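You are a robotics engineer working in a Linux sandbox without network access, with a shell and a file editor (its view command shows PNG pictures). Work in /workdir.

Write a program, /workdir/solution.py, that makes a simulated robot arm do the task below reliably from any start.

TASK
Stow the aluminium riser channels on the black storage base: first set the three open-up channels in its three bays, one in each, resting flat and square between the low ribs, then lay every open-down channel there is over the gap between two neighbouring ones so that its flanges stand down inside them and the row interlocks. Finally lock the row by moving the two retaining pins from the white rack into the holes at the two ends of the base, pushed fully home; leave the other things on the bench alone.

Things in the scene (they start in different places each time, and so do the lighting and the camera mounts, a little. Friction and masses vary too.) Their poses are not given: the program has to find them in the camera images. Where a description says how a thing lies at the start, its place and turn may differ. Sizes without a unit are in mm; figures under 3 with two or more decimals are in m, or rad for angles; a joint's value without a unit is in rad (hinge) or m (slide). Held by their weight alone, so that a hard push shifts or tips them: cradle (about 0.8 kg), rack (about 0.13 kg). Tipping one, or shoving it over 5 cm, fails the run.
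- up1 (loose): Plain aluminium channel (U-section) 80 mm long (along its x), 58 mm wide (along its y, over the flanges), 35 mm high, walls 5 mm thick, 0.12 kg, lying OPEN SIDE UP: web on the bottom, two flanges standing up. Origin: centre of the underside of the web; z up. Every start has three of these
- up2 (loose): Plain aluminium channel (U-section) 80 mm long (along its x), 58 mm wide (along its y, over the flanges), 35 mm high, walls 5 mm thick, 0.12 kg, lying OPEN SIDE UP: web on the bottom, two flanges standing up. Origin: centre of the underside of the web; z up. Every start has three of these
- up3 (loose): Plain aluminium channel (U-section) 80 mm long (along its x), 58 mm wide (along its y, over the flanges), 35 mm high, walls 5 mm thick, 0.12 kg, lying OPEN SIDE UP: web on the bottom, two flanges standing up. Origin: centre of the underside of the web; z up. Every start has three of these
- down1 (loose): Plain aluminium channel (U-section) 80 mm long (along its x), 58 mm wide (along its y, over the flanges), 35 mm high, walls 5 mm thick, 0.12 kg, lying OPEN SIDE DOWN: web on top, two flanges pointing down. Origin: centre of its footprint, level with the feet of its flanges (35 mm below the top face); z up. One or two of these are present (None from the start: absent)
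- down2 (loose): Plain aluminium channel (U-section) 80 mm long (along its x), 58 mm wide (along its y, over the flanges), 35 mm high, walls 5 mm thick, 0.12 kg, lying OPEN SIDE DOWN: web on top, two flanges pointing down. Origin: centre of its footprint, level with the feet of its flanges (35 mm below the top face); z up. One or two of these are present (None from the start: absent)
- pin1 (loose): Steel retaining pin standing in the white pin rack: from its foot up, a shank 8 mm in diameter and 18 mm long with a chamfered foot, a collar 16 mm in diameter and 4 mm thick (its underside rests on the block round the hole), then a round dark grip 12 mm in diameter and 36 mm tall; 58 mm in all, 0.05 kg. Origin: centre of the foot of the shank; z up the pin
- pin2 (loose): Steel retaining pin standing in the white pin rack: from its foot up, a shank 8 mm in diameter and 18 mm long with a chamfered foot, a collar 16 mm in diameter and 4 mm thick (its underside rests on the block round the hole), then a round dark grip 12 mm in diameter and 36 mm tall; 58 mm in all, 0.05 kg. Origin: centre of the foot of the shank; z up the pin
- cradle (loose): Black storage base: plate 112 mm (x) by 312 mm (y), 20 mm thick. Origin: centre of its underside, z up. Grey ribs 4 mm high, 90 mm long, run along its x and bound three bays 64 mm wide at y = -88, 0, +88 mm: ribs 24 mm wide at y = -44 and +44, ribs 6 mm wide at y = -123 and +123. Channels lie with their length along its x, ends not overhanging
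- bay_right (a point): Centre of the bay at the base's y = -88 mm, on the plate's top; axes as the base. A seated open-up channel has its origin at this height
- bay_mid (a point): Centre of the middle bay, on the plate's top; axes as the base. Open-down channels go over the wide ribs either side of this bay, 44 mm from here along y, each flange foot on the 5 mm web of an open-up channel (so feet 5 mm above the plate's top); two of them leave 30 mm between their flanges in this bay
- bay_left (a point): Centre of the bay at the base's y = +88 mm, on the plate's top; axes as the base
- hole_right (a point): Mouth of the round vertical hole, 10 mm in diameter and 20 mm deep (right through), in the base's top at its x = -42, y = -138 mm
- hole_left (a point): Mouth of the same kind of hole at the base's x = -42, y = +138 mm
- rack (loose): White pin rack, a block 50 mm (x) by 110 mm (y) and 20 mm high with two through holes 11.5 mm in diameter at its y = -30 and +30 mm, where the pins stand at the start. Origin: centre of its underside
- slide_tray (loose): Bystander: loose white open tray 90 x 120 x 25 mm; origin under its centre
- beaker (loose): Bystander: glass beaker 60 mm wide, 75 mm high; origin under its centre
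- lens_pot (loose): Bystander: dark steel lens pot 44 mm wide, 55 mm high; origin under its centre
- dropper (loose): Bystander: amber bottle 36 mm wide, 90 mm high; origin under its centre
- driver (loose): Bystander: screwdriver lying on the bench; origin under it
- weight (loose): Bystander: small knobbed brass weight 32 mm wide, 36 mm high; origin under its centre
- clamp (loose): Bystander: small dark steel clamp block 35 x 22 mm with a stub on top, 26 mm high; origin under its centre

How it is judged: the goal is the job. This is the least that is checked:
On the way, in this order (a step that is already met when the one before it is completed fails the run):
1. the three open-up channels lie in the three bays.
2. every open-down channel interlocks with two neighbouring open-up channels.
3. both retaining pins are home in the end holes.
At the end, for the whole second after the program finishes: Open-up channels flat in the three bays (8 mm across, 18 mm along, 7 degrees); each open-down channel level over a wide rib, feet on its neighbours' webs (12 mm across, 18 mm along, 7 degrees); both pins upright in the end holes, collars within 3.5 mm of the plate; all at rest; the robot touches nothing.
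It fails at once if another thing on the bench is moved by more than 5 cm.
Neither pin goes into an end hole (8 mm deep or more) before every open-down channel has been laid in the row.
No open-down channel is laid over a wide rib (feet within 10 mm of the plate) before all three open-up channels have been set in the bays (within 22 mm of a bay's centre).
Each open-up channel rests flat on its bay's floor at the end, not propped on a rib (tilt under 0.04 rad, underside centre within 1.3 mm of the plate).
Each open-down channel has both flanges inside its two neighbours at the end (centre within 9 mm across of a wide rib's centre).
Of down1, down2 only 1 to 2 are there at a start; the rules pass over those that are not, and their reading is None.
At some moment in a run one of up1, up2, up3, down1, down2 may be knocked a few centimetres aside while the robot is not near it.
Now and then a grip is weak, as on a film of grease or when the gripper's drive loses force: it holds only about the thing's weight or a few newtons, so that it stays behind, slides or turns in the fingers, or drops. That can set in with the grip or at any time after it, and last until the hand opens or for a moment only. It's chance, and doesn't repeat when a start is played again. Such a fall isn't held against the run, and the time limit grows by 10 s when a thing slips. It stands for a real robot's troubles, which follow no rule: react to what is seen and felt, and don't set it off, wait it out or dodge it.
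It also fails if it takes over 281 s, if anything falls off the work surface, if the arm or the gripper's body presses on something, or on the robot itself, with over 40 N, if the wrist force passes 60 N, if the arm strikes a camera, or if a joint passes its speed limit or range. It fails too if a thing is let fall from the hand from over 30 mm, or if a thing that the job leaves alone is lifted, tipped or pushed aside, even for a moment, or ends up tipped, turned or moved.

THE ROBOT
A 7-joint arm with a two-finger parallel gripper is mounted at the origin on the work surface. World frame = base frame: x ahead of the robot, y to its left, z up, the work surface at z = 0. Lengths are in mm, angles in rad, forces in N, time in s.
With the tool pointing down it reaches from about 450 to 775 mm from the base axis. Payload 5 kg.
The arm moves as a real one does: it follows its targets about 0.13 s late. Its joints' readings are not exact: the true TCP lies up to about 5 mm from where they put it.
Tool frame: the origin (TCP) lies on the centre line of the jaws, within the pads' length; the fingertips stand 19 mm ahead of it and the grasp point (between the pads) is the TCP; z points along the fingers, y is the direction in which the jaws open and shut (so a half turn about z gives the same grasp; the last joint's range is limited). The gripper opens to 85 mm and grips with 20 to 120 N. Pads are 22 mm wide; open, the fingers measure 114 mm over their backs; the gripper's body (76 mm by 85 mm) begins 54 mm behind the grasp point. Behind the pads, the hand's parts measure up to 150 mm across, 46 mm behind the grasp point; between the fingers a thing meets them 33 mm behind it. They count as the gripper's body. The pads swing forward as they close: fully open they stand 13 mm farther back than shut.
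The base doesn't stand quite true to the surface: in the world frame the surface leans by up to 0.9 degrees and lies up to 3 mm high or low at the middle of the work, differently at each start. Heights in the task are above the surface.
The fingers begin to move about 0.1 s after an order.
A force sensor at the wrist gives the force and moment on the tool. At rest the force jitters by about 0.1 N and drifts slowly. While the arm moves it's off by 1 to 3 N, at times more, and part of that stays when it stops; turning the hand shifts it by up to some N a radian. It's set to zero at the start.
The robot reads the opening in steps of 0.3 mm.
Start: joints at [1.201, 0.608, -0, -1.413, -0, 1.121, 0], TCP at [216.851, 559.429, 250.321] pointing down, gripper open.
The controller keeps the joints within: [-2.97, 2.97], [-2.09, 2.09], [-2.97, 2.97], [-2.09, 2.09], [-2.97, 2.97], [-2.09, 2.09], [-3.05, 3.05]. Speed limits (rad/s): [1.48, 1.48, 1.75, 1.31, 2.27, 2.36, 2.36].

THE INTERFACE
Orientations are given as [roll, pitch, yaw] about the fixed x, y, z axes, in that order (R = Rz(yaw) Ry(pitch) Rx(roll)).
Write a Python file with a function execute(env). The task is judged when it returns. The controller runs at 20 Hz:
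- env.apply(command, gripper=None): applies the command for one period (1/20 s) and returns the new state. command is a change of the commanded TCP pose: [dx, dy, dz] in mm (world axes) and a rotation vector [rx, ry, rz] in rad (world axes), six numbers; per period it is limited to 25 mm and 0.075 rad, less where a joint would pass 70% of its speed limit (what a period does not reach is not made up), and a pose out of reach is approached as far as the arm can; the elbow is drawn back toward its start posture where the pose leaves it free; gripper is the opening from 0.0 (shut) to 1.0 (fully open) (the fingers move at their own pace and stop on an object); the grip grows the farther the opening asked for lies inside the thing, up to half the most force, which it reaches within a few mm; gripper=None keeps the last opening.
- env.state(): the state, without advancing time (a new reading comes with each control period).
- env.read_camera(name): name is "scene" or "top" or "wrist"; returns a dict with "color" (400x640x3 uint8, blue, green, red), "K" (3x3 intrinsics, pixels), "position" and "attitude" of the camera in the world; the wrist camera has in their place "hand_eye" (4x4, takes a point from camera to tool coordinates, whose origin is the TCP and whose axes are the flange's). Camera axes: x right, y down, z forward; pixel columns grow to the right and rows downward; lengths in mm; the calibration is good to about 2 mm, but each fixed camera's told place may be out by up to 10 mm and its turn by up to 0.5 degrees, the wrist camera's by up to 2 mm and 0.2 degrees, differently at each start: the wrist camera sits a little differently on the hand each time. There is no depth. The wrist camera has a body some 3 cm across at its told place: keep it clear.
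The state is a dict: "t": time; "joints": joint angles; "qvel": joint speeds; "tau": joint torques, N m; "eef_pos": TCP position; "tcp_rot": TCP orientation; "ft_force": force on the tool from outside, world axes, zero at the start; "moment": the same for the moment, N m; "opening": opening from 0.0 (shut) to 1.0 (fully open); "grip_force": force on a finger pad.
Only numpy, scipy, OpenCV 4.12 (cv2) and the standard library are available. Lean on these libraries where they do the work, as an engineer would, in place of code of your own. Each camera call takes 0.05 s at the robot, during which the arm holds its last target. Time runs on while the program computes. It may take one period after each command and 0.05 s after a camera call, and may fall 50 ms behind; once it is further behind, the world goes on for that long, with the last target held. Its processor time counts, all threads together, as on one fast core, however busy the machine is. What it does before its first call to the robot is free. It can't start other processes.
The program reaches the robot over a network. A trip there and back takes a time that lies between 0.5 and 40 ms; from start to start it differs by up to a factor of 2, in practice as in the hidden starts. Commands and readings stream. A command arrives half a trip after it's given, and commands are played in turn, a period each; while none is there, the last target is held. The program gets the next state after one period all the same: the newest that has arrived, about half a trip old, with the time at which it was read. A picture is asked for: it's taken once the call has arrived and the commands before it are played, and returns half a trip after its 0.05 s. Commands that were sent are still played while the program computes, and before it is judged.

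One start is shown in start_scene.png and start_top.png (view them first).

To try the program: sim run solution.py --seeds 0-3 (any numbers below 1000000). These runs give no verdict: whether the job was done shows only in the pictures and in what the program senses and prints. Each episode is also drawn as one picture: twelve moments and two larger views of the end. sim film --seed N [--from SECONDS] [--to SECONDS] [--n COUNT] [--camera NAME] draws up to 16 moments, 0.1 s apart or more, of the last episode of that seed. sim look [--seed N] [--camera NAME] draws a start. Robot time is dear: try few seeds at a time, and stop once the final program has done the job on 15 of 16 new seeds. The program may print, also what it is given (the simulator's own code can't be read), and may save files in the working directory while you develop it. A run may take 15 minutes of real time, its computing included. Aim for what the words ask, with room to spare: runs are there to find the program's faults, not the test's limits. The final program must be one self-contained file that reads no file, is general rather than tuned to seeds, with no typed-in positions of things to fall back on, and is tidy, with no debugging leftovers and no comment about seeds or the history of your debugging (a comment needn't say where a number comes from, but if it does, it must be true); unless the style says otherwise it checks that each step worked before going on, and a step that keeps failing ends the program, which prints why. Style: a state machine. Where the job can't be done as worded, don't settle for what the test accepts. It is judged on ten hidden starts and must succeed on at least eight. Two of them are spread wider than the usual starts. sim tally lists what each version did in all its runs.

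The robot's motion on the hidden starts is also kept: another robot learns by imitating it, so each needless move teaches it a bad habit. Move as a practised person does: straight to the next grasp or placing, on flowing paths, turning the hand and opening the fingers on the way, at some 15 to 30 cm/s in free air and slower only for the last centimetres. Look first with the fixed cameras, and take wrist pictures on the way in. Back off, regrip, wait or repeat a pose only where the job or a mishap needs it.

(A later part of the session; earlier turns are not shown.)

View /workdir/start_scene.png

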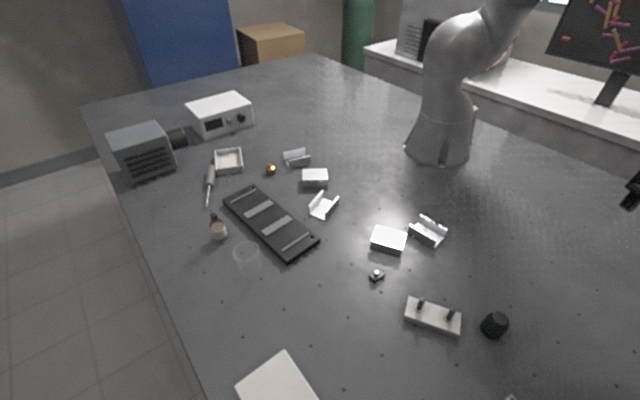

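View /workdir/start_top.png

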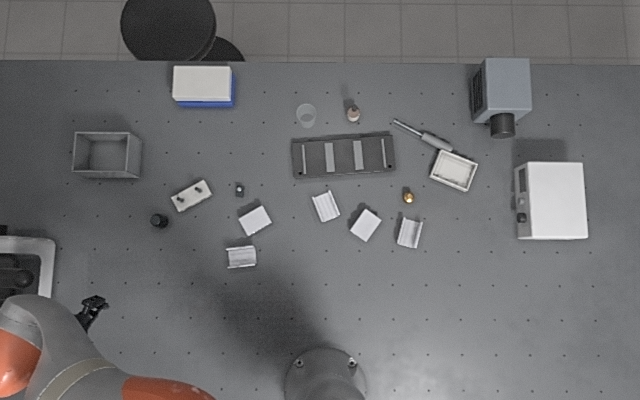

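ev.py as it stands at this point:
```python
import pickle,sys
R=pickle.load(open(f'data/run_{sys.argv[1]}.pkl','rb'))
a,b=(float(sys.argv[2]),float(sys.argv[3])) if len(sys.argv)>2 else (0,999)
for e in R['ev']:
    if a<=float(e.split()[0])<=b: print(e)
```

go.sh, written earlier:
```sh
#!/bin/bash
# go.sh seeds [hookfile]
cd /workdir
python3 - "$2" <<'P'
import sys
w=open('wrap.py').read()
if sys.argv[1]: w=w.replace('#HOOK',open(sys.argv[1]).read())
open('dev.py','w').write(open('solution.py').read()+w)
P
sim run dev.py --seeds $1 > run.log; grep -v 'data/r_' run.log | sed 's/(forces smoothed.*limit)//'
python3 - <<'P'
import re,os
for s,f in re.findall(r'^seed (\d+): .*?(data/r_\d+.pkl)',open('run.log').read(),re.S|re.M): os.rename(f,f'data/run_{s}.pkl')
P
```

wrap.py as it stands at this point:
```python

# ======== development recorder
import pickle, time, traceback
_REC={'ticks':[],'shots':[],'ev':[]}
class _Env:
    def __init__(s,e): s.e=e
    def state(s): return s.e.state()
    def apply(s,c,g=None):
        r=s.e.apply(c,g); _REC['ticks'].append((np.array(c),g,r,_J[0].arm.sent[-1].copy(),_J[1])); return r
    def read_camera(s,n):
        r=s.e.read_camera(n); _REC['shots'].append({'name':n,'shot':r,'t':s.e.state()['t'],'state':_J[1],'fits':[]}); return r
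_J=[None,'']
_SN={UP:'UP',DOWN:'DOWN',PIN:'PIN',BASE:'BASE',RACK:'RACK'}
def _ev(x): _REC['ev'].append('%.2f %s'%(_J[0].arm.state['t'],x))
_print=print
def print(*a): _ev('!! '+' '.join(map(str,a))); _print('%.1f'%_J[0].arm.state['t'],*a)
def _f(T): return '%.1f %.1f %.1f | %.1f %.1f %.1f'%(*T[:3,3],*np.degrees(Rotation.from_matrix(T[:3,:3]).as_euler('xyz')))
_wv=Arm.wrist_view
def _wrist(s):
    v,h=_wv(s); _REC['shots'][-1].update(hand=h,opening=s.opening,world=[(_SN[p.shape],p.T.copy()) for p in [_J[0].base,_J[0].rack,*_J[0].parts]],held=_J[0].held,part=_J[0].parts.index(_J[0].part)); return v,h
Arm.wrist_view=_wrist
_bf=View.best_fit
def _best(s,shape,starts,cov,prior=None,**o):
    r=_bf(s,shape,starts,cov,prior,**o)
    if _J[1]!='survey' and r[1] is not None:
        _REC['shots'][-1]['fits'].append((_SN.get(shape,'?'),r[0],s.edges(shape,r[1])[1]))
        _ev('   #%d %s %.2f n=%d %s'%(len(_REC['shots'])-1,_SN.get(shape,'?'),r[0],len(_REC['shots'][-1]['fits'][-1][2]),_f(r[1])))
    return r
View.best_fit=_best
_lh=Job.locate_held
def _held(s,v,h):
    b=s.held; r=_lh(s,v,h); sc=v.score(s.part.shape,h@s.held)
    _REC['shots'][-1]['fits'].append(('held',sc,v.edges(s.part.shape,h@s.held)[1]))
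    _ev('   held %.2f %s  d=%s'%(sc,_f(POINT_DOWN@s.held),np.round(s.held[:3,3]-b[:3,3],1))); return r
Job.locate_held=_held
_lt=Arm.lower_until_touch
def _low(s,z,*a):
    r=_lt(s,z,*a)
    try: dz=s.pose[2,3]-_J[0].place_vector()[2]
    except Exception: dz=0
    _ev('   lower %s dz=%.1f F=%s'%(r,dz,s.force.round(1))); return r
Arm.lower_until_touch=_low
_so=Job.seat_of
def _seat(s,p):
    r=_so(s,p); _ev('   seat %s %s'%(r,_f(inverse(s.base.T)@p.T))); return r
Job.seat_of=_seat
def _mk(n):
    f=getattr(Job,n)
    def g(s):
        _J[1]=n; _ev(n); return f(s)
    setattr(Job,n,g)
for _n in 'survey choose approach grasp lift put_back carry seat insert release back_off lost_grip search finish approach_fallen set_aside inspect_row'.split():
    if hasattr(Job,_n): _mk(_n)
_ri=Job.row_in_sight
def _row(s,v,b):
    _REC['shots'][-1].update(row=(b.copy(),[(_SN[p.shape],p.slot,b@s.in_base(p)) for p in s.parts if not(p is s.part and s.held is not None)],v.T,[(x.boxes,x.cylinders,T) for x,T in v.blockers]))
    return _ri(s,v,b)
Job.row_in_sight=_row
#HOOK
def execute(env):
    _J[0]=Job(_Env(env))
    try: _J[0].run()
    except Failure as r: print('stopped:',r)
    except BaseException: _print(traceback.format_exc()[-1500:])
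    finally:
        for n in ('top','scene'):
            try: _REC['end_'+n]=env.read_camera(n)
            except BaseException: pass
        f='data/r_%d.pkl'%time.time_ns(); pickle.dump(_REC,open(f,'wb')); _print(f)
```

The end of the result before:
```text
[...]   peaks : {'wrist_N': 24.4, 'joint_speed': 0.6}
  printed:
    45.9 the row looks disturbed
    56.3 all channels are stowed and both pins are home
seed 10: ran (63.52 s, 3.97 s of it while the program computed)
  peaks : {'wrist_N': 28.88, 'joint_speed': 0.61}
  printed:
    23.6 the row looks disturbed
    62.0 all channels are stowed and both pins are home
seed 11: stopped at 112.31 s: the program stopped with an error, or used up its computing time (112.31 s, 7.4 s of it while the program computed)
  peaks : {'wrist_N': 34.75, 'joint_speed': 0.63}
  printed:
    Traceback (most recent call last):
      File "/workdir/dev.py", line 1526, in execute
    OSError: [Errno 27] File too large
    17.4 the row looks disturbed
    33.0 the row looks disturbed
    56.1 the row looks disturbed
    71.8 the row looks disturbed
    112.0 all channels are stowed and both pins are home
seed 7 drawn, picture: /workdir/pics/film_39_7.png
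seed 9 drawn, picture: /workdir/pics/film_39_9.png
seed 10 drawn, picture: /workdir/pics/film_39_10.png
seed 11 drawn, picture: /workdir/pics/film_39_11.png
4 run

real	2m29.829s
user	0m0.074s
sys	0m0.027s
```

```bash
cd /workdir; rm -f data/r_* data/run_11.pkl; python3 - <<'E'
s=open('wrap.py').read()
s=s.replace("        f='data/r_","        for S in _REC['shots']: S['shot']=dict(S['shot'],color=cv2.imencode('.jpg',S['shot']['color'],[1,97])[1])\n        f='data/r_")
open('wrap.py','w').write(s)
s=open('go.sh').read()
s=s.replace("os.rename(f,f'data/run_{s}.pkl')","""
    import pickle,cv2
    R=pickle.load(open(f,'rb'))
    for S in R['shots']: S['shot']['color']=cv2.imdecode(S['shot']['color'],1)
    pickle.dump(R,open(f'data/run_{s}.pkl','wb')); os.remove(f)""")
open('go.sh','w').write(s)
E
python3 ev.py 9 45.5 99 | cut -c1-90; echo; python3 ev.py 10 23 46 | cut -c1-90 | grep -v "BASE\|held"; ./go.sh 11
```

View /workdir/pics/film_39_11.png

```text
45.55    #37 PIN 0.47 n=106 633.6 -132.2 7.0 | -0.6 0.5 -54.5
45.55    #37 BASE 0.81 n=73 664.5 7.8 1.9 | -0.1 0.0 4.8
45.55    #37 UP 0.50 n=61 671.3 -81.4 22.6 | -1.1 0.5 4.8
45.55    #37 UP 0.21 n=38 658.3 -88.5 22.8 | -1.1 0.5 4.5
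45.55    seat 1 -42.5 -136.9 4.7 | -0.5 0.6 -59.3
45.55 choose
45.55 finish
45.87    #38 UP 0.40 n=89 665.2 89.6 21.0 | -0.5 0.4 4.8
45.87    #38 UP 0.46 n=146 641.5 135.3 21.0 | -0.5 0.4 4.3
45.87    #38 UP 0.57 n=91 670.6 3.8 20.8 | 0.2 -0.3 -175.8
45.87    #38 UP 0.57 n=91 670.6 3.8 20.8 | 0.2 -0.3 -175.8
45.87    #38 DOWN 0.23 n=67 674.9 58.3 24.5 | -0.1 -0.2 -174.9
45.87    #38 DOWN 0.62 n=72 644.2 55.7 24.5 | -0.1 -0.2 -176.4
45.87 !! the row looks disturbed
45.87 choose
45.87 inspect_row
48.29    #39 BASE 0.74 n=173 663.7 6.8 1.9 | -0.2 -0.1 5.2
48.29    #39 BASE 0.74 n=171 663.8 6.7 1.8 | -0.5 -0.2 5.3
48.29    #39 DOWN 0.72 n=84 634.5 55.1 25.7 | 0.2 0.1 -175.7
48.29    #39 DOWN 0.72 n=84 634.5 55.1 25.8 | 0.3 0.1 -175.7
48.29    #39 DOWN 0.40 n=81 634.9 49.8 25.8 | -0.3 0.1 -176.5
48.29    #39 DOWN 0.49 n=90 674.6 58.5 25.9 | 0.1 0.3 -175.1
48.29    seat None -24.7 50.6 24.1 | 0.0 0.1 179.1
48.29    #39 UP 0.78 n=160 671.4 -81.6 22.1 | -1.3 0.1 5.3
48.29    #39 UP 0.77 n=161 671.4 -81.6 22.1 | -1.2 0.1 5.3
48.29    #39 UP 0.49 n=164 671.8 -86.5 22.2 | -1.1 0.5 4.7
48.29    #39 UP 0.56 n=156 686.6 -80.3 22.0 | -1.3 0.1 4.9
48.29    seat 0 -0.3 -88.8 19.9 | -1.0 0.2 0.1
48.29    #39 UP 0.67 n=125 655.9 95.2 22.0 | 0.1 0.7 5.1
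48.29    #39 UP 0.61 n=127 671.2 96.4 22.2 | 0.2 -0.0 5.1
48.29    #39 UP 0.47 n=121 676.1 96.8 22.0 | 0.0 -0.4 4.6
48.29    #39 UP 0.40 n=124 656.4 90.5 21.9 | 0.7 0.7 5.7
48.29    seat 2 0.2 88.6 20.5 | 0.3 0.8 -0.1
48.29    #39 UP 0.77 n=106 662.1 8.6 22.2 | 2.0 -0.1 -175.0
48.29    #39 UP 0.60 n=122 662.7 2.2 22.4 | 4.0 -0.6 -175.1
48.29    #39 UP 0.60 n=114 662.7 3.8 22.4 | 2.6 -0.5 -173.5
48.29    #39 UP 0.54 n=105 661.5 15.0 21.7 | 0.1 -0.6 -175.2
48.29    seat 1 -1.4 1.8 20.4 | 1.8 -0.1 179.8
48.29 choose
48.29 approach
49.66    #40 DOWN 0.73 n=84 634.6 55.2 25.8 | 0.2 0.2 -175.7
49.66    #40 DOWN 0.73 n=84 634.5 55.2 25.8 | 0.2 0.1 -175.7
50.22    #41 DOWN 0.74 n=76 634.6 55.2 25.6 | 0.2 0.3 -176.0
50.22    #41 DOWN 0.74 n=76 634.6 55.2 25.5 | 0.2 0.2 -176.1
52.32    lower False dz=0.0 F=[ 0.  -1.1  0.5]
52.32 grasp
53.12 lift
53.62 carry
53.72    held 0.52 -0.1 -0.4 -27.6 | 0.0 0.4 180.0  d=[-0.1  0.2 -0.8]
53.72    #42 BASE 0.71 n=129 663.4 7.2 2.1 | -0.2 -0.0 5.2
53.72    #42 UP 0.61 n=120 671.1 -81.5 22.3 | -1.1 0.1 5.2
53.72    #42 UP 0.60 n=120 671.1 -81.5 22.2 | -1.0 0.2 5.1
53.72    #42 UP 0.75 n=116 655.5 95.5 22.2 | 0.0 0.7 4.9
53.72    #42 UP 0.75 n=116 655.5 95.5 22.3 | 0.0 0.7 4.9
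53.72    #42 UP 0.81 n=120 661.6 9.0 21.9 | 1.9 -0.1 -175.3
53.72    #42 UP 0.81 n=120 661.5 8.8 21.4 | 2.0 -0.2 -175.3
54.31    held 0.68 -0.3 -0.2 -27.8 | 0.0 0.1 180.0  d=[-0.2 -0.2  0.2]
54.31    #43 BASE 0.61 n=153 662.9 7.3 1.6 | -0.3 -0.0 4.9
54.76 seat
55.31    lower True dz=-0.2 F=[-2.2 -0.5 15. ]
55.31 release
55.91    #44 DOWN 0.61 n=81 659.3 51.3 26.5 | -0.0 -0.0 -175.1
55.91    #44 BASE 0.57 n=142 662.6 6.9 1.9 | -0.2 0.0 4.9
55.91    #44 UP 0.69 n=103 670.3 -81.8 22.0 | -1.1 0.2 5.0
55.91    #44 UP 0.68 n=103 670.2 -82.2 21.6 | -1.1 0.3 5.0
55.91    #44 UP 0.70 n=76 655.1 95.7 22.1 | -0.0 0.7 4.9
55.91    #44 UP 0.71 n=76 655.2 95.6 22.5 | -0.0 0.6 4.8
55.91    #44 UP 0.64 n=67 661.4 9.1 22.3 | 1.9 -0.2 -175.3
55.91    #44 UP 0.65 n=67 661.5 9.3 22.6 | 1.8 -0.2 -175.3
55.91    seat 1 0.6 44.4 24.8 | -0.3 -0.0 180.0
55.91 choose
55.91 finish
56.31    #45 UP 0.53 n=80 679.3 -82.0 19.9 | -1.0 0.2 5.9
56.31    #45 UP 0.53 n=80 679.3 -82.0 19.9 | -1.0 0.2 5.9
56.31 !! all channels are stowed and both pins are home

23.04    #20 DOWN 0.80 n=77 324.4 372.9 6.6 | -0.3 -0.4 160.0
23.04    #20 DOWN 0.80 n=77 324.4 372.9 6.6 | -0.3 -0.4 160.1
23.59 grasp
23.59    #21 UP 0.69 n=146 591.3 -177.5 20.6 | -0.1 -0.9 174.5
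23.59    #21 UP 0.69 n=146 591.3 -177.5 20.6 | -0.1 -0.9 174.5
23.59    #21 UP 0.23 n=132 611.1 -5.2 20.8 | 0.1 -0.9 173.1
23.59    #21 UP 0.57 n=149 654.8 -10.8 20.8 | 0.1 -0.9 172.2
23.59 !! the row looks disturbed
23.59    #21 UP 0.63 n=140 601.3 -90.0 19.7 | 0.1 -1.0 174.0
23.59    #21 UP 0.63 n=140 601.3 -90.0 19.7 | 0.1 -1.0 174.0
23.59 choose
23.59 inspect_row
27.12    #22 UP 0.77 n=163 595.1 -173.6 22.0 | 0.1 -0.6 173.9
27.12    #22 UP 0.61 n=169 594.8 -177.3 23.2 | -1.1 -1.1 173.5
27.12    #22 UP 0.54 n=158 595.5 -171.0 23.1 | 1.5 -0.4 174.1
27.12    #22 UP 0.77 n=163 595.1 -173.6 22.0 | 0.1 -0.6 173.9
27.12    seat 0 0.3 -88.3 20.5 | 0.5 -0.9 179.8
27.12    #22 UP 0.69 n=142 657.3 -5.3 23.2 | -1.1 -0.6 173.3
27.12    #22 UP 0.39 n=142 656.6 -10.6 23.5 | -0.5 -0.6 173.1
27.12    #22 UP 0.70 n=142 657.3 -5.3 23.2 | -1.1 -0.7 173.4
27.12    #22 UP 0.69 n=142 657.3 -5.3 23.2 | -1.1 -0.6 173.3
27.12    seat None 44.9 85.5 20.1 | -0.7 -1.0 179.3
27.12    #22 UP 0.75 n=144 604.3 -85.5 22.4 | -0.8 -0.8 173.8
27.12    #22 UP 0.75 n=144 604.3 -85.5 22.4 | -0.8 -0.8 173.8
27.12    #22 UP 0.53 n=144 603.7 -91.8 23.0 | 1.4 -0.9 174.1
27.12    #22 UP 0.42 n=144 604.7 -81.9 22.9 | -2.7 -0.9 174.0
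27.12    seat 1 0.4 0.3 20.2 | -0.4 -1.1 179.7
27.12 choose
27.12 approach
28.36    #23 UP 0.69 n=140 658.2 -4.2 22.8 | -1.2 -0.8 173.3
28.36    #23 UP 0.68 n=140 658.2 -4.2 22.7 | -1.2 -0.7 173.3
29.01    #24 UP 0.74 n=151 657.2 -5.0 22.6 | -1.1 -0.6 173.2
29.01    #24 UP 0.74 n=151 657.0 -5.0 22.4 | -1.0 -0.7 173.1
31.16    lower False dz=0.0 F=[-0.6 -0.3  0. ]
31.16 grasp
31.96 lift
32.51 carry
32.62    #25 UP 0.68 n=83 604.1 -85.5 22.6 | -0.8 -0.7 174.2
32.62    #25 UP 0.67 n=83 604.3 -85.4 22.8 | -0.8 -0.6 174.4
33.77 seat
34.27    lower True dz=-0.0 F=[-2.7 -1.2 14.5]
34.27 release
34.92    #27 UP 0.68 n=159 612.3 2.2 23.6 | -0.3 -0.9 174.1
34.92    #27 UP 0.69 n=130 603.6 -85.6 23.2 | -0.7 -0.7 173.9
34.92    #27 UP 0.69 n=130 603.6 -85.7 23.1 | -0.6 -0.7 173.9
34.92    seat 2 -0.1 88.2 20.3 | 0.1 -1.3 -180.0
34.92 choose
34.92 approach
37.00    #28 DOWN 0.74 n=103 324.6 372.4 6.8 | -0.3 -0.6 160.2
37.00    #28 DOWN 0.74 n=102 324.9 372.2 7.8 | -0.3 -0.7 160.1
37.61    #29 DOWN 0.78 n=77 324.3 372.9 6.3 | -0.3 -0.6 160.2
37.61    #29 DOWN 0.78 n=75 324.0 373.1 5.5 | -0.3 -0.7 160.1
38.16 grasp
38.16    #30 UP 0.69 n=144 591.2 -178.3 20.5 | 0.5 -0.9 174.6
38.16    #30 UP 0.69 n=144 591.2 -178.3 20.5 | 0.5 -0.9 174.6
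38.16    #30 UP 0.49 n=145 611.2 3.7 20.3 | 0.1 -1.3 174.1
38.16    #30 UP 0.49 n=145 611.2 3.7 20.3 | 0.1 -1.3 174.1
38.16    #30 UP 0.63 n=143 601.3 -89.8 20.2 | -0.4 -1.1 174.0
38.16    #30 UP 0.63 n=143 601.3 -89.8 20.2 | -0.4 -1.1 174.0
38.58 lift
38.98 carry
41.19    #31 UP 0.64 n=76 614.0 0.9 23.1 | -0.3 -0.9 174.1
41.19    #31 UP 0.65 n=76 613.9 1.0 22.8 | -0.4 -0.9 173.9
41.19    #31 UP 0.63 n=142 605.3 -86.9 22.3 | -0.5 -0.6 173.9
41.19    #31 UP 0.64 n=142 605.2 -87.3 21.6 | -0.3 -0.6 174.0
42.42 seat
43.12    lower True dz=-1.5 F=[-3.8  0.5 18.2]
43.12 release
43.73    #33 DOWN 0.72 n=79 608.1 -41.6 27.3 | -0.4 -0.9 174.0
43.73    #33 UP 0.77 n=106 594.6 -173.3 22.9 | -0.1 -0.4 173.9
43.73    #33 UP 0.78 n=106 594.9 -172.9 23.4 | -0.2 -0.3 174.1
43.73    #33 UP 0.73 n=75 612.3 2.4 23.8 | -0.3 -0.9 174.2
43.73    #33 UP 0.74 n=75 612.3 2.5 23.9 | -0.4 -0.9 174.2
43.73    #33 UP 0.64 n=73 603.9 -85.7 23.2 | -0.7 -0.7 174.1
43.73    #33 UP 0.65 n=74 603.8 -85.9 23.0 | -0.6 -0.7 174.2
43.73    seat 1 0.3 44.4 24.1 | -0.1 -1.4 179.8
43.73 choose
43.73 approach
45.18    #34 RACK 0.87 n=115 576.0 331.2 7.9 | 0.2 0.4 2.7
45.18    #34 RACK 0.87 n=115 575.8 331.4 7.4 | 0.3 0.4 2.7
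45.18    #34 PIN 0.56 n=94 576.8 301.6 9.8 | 0.0 -0.0 2.7
45.86    #35 RACK 0.89 n=107 575.7 331.6 7.5 | 0.3 0.6 2.6
45.86    #35 RACK 0.89 n=107 575.6 331.6 7.3 | 0.2 0.7 2.6
45.86    #35 PIN 0.49 n=94 577.6 302.3 9.3 | -0.0 -0.0 2.7
seed 11: ran (121.99 s, 7.56 s of it while the program computed)
  peaks : {'wrist_N': 36.05, 'joint_speed': 0.63}
  printed:
    17.9 the row looks disturbed
    33.5 the row looks disturbed
    56.1 the row looks disturbed
    71.9 the row looks disturbed
    81.2 the row looks disturbed
    120.4 all channels are stowed and both pins are home
seed 11 drawn, picture: /workdir/pics/film_40_11.png
1 run
```

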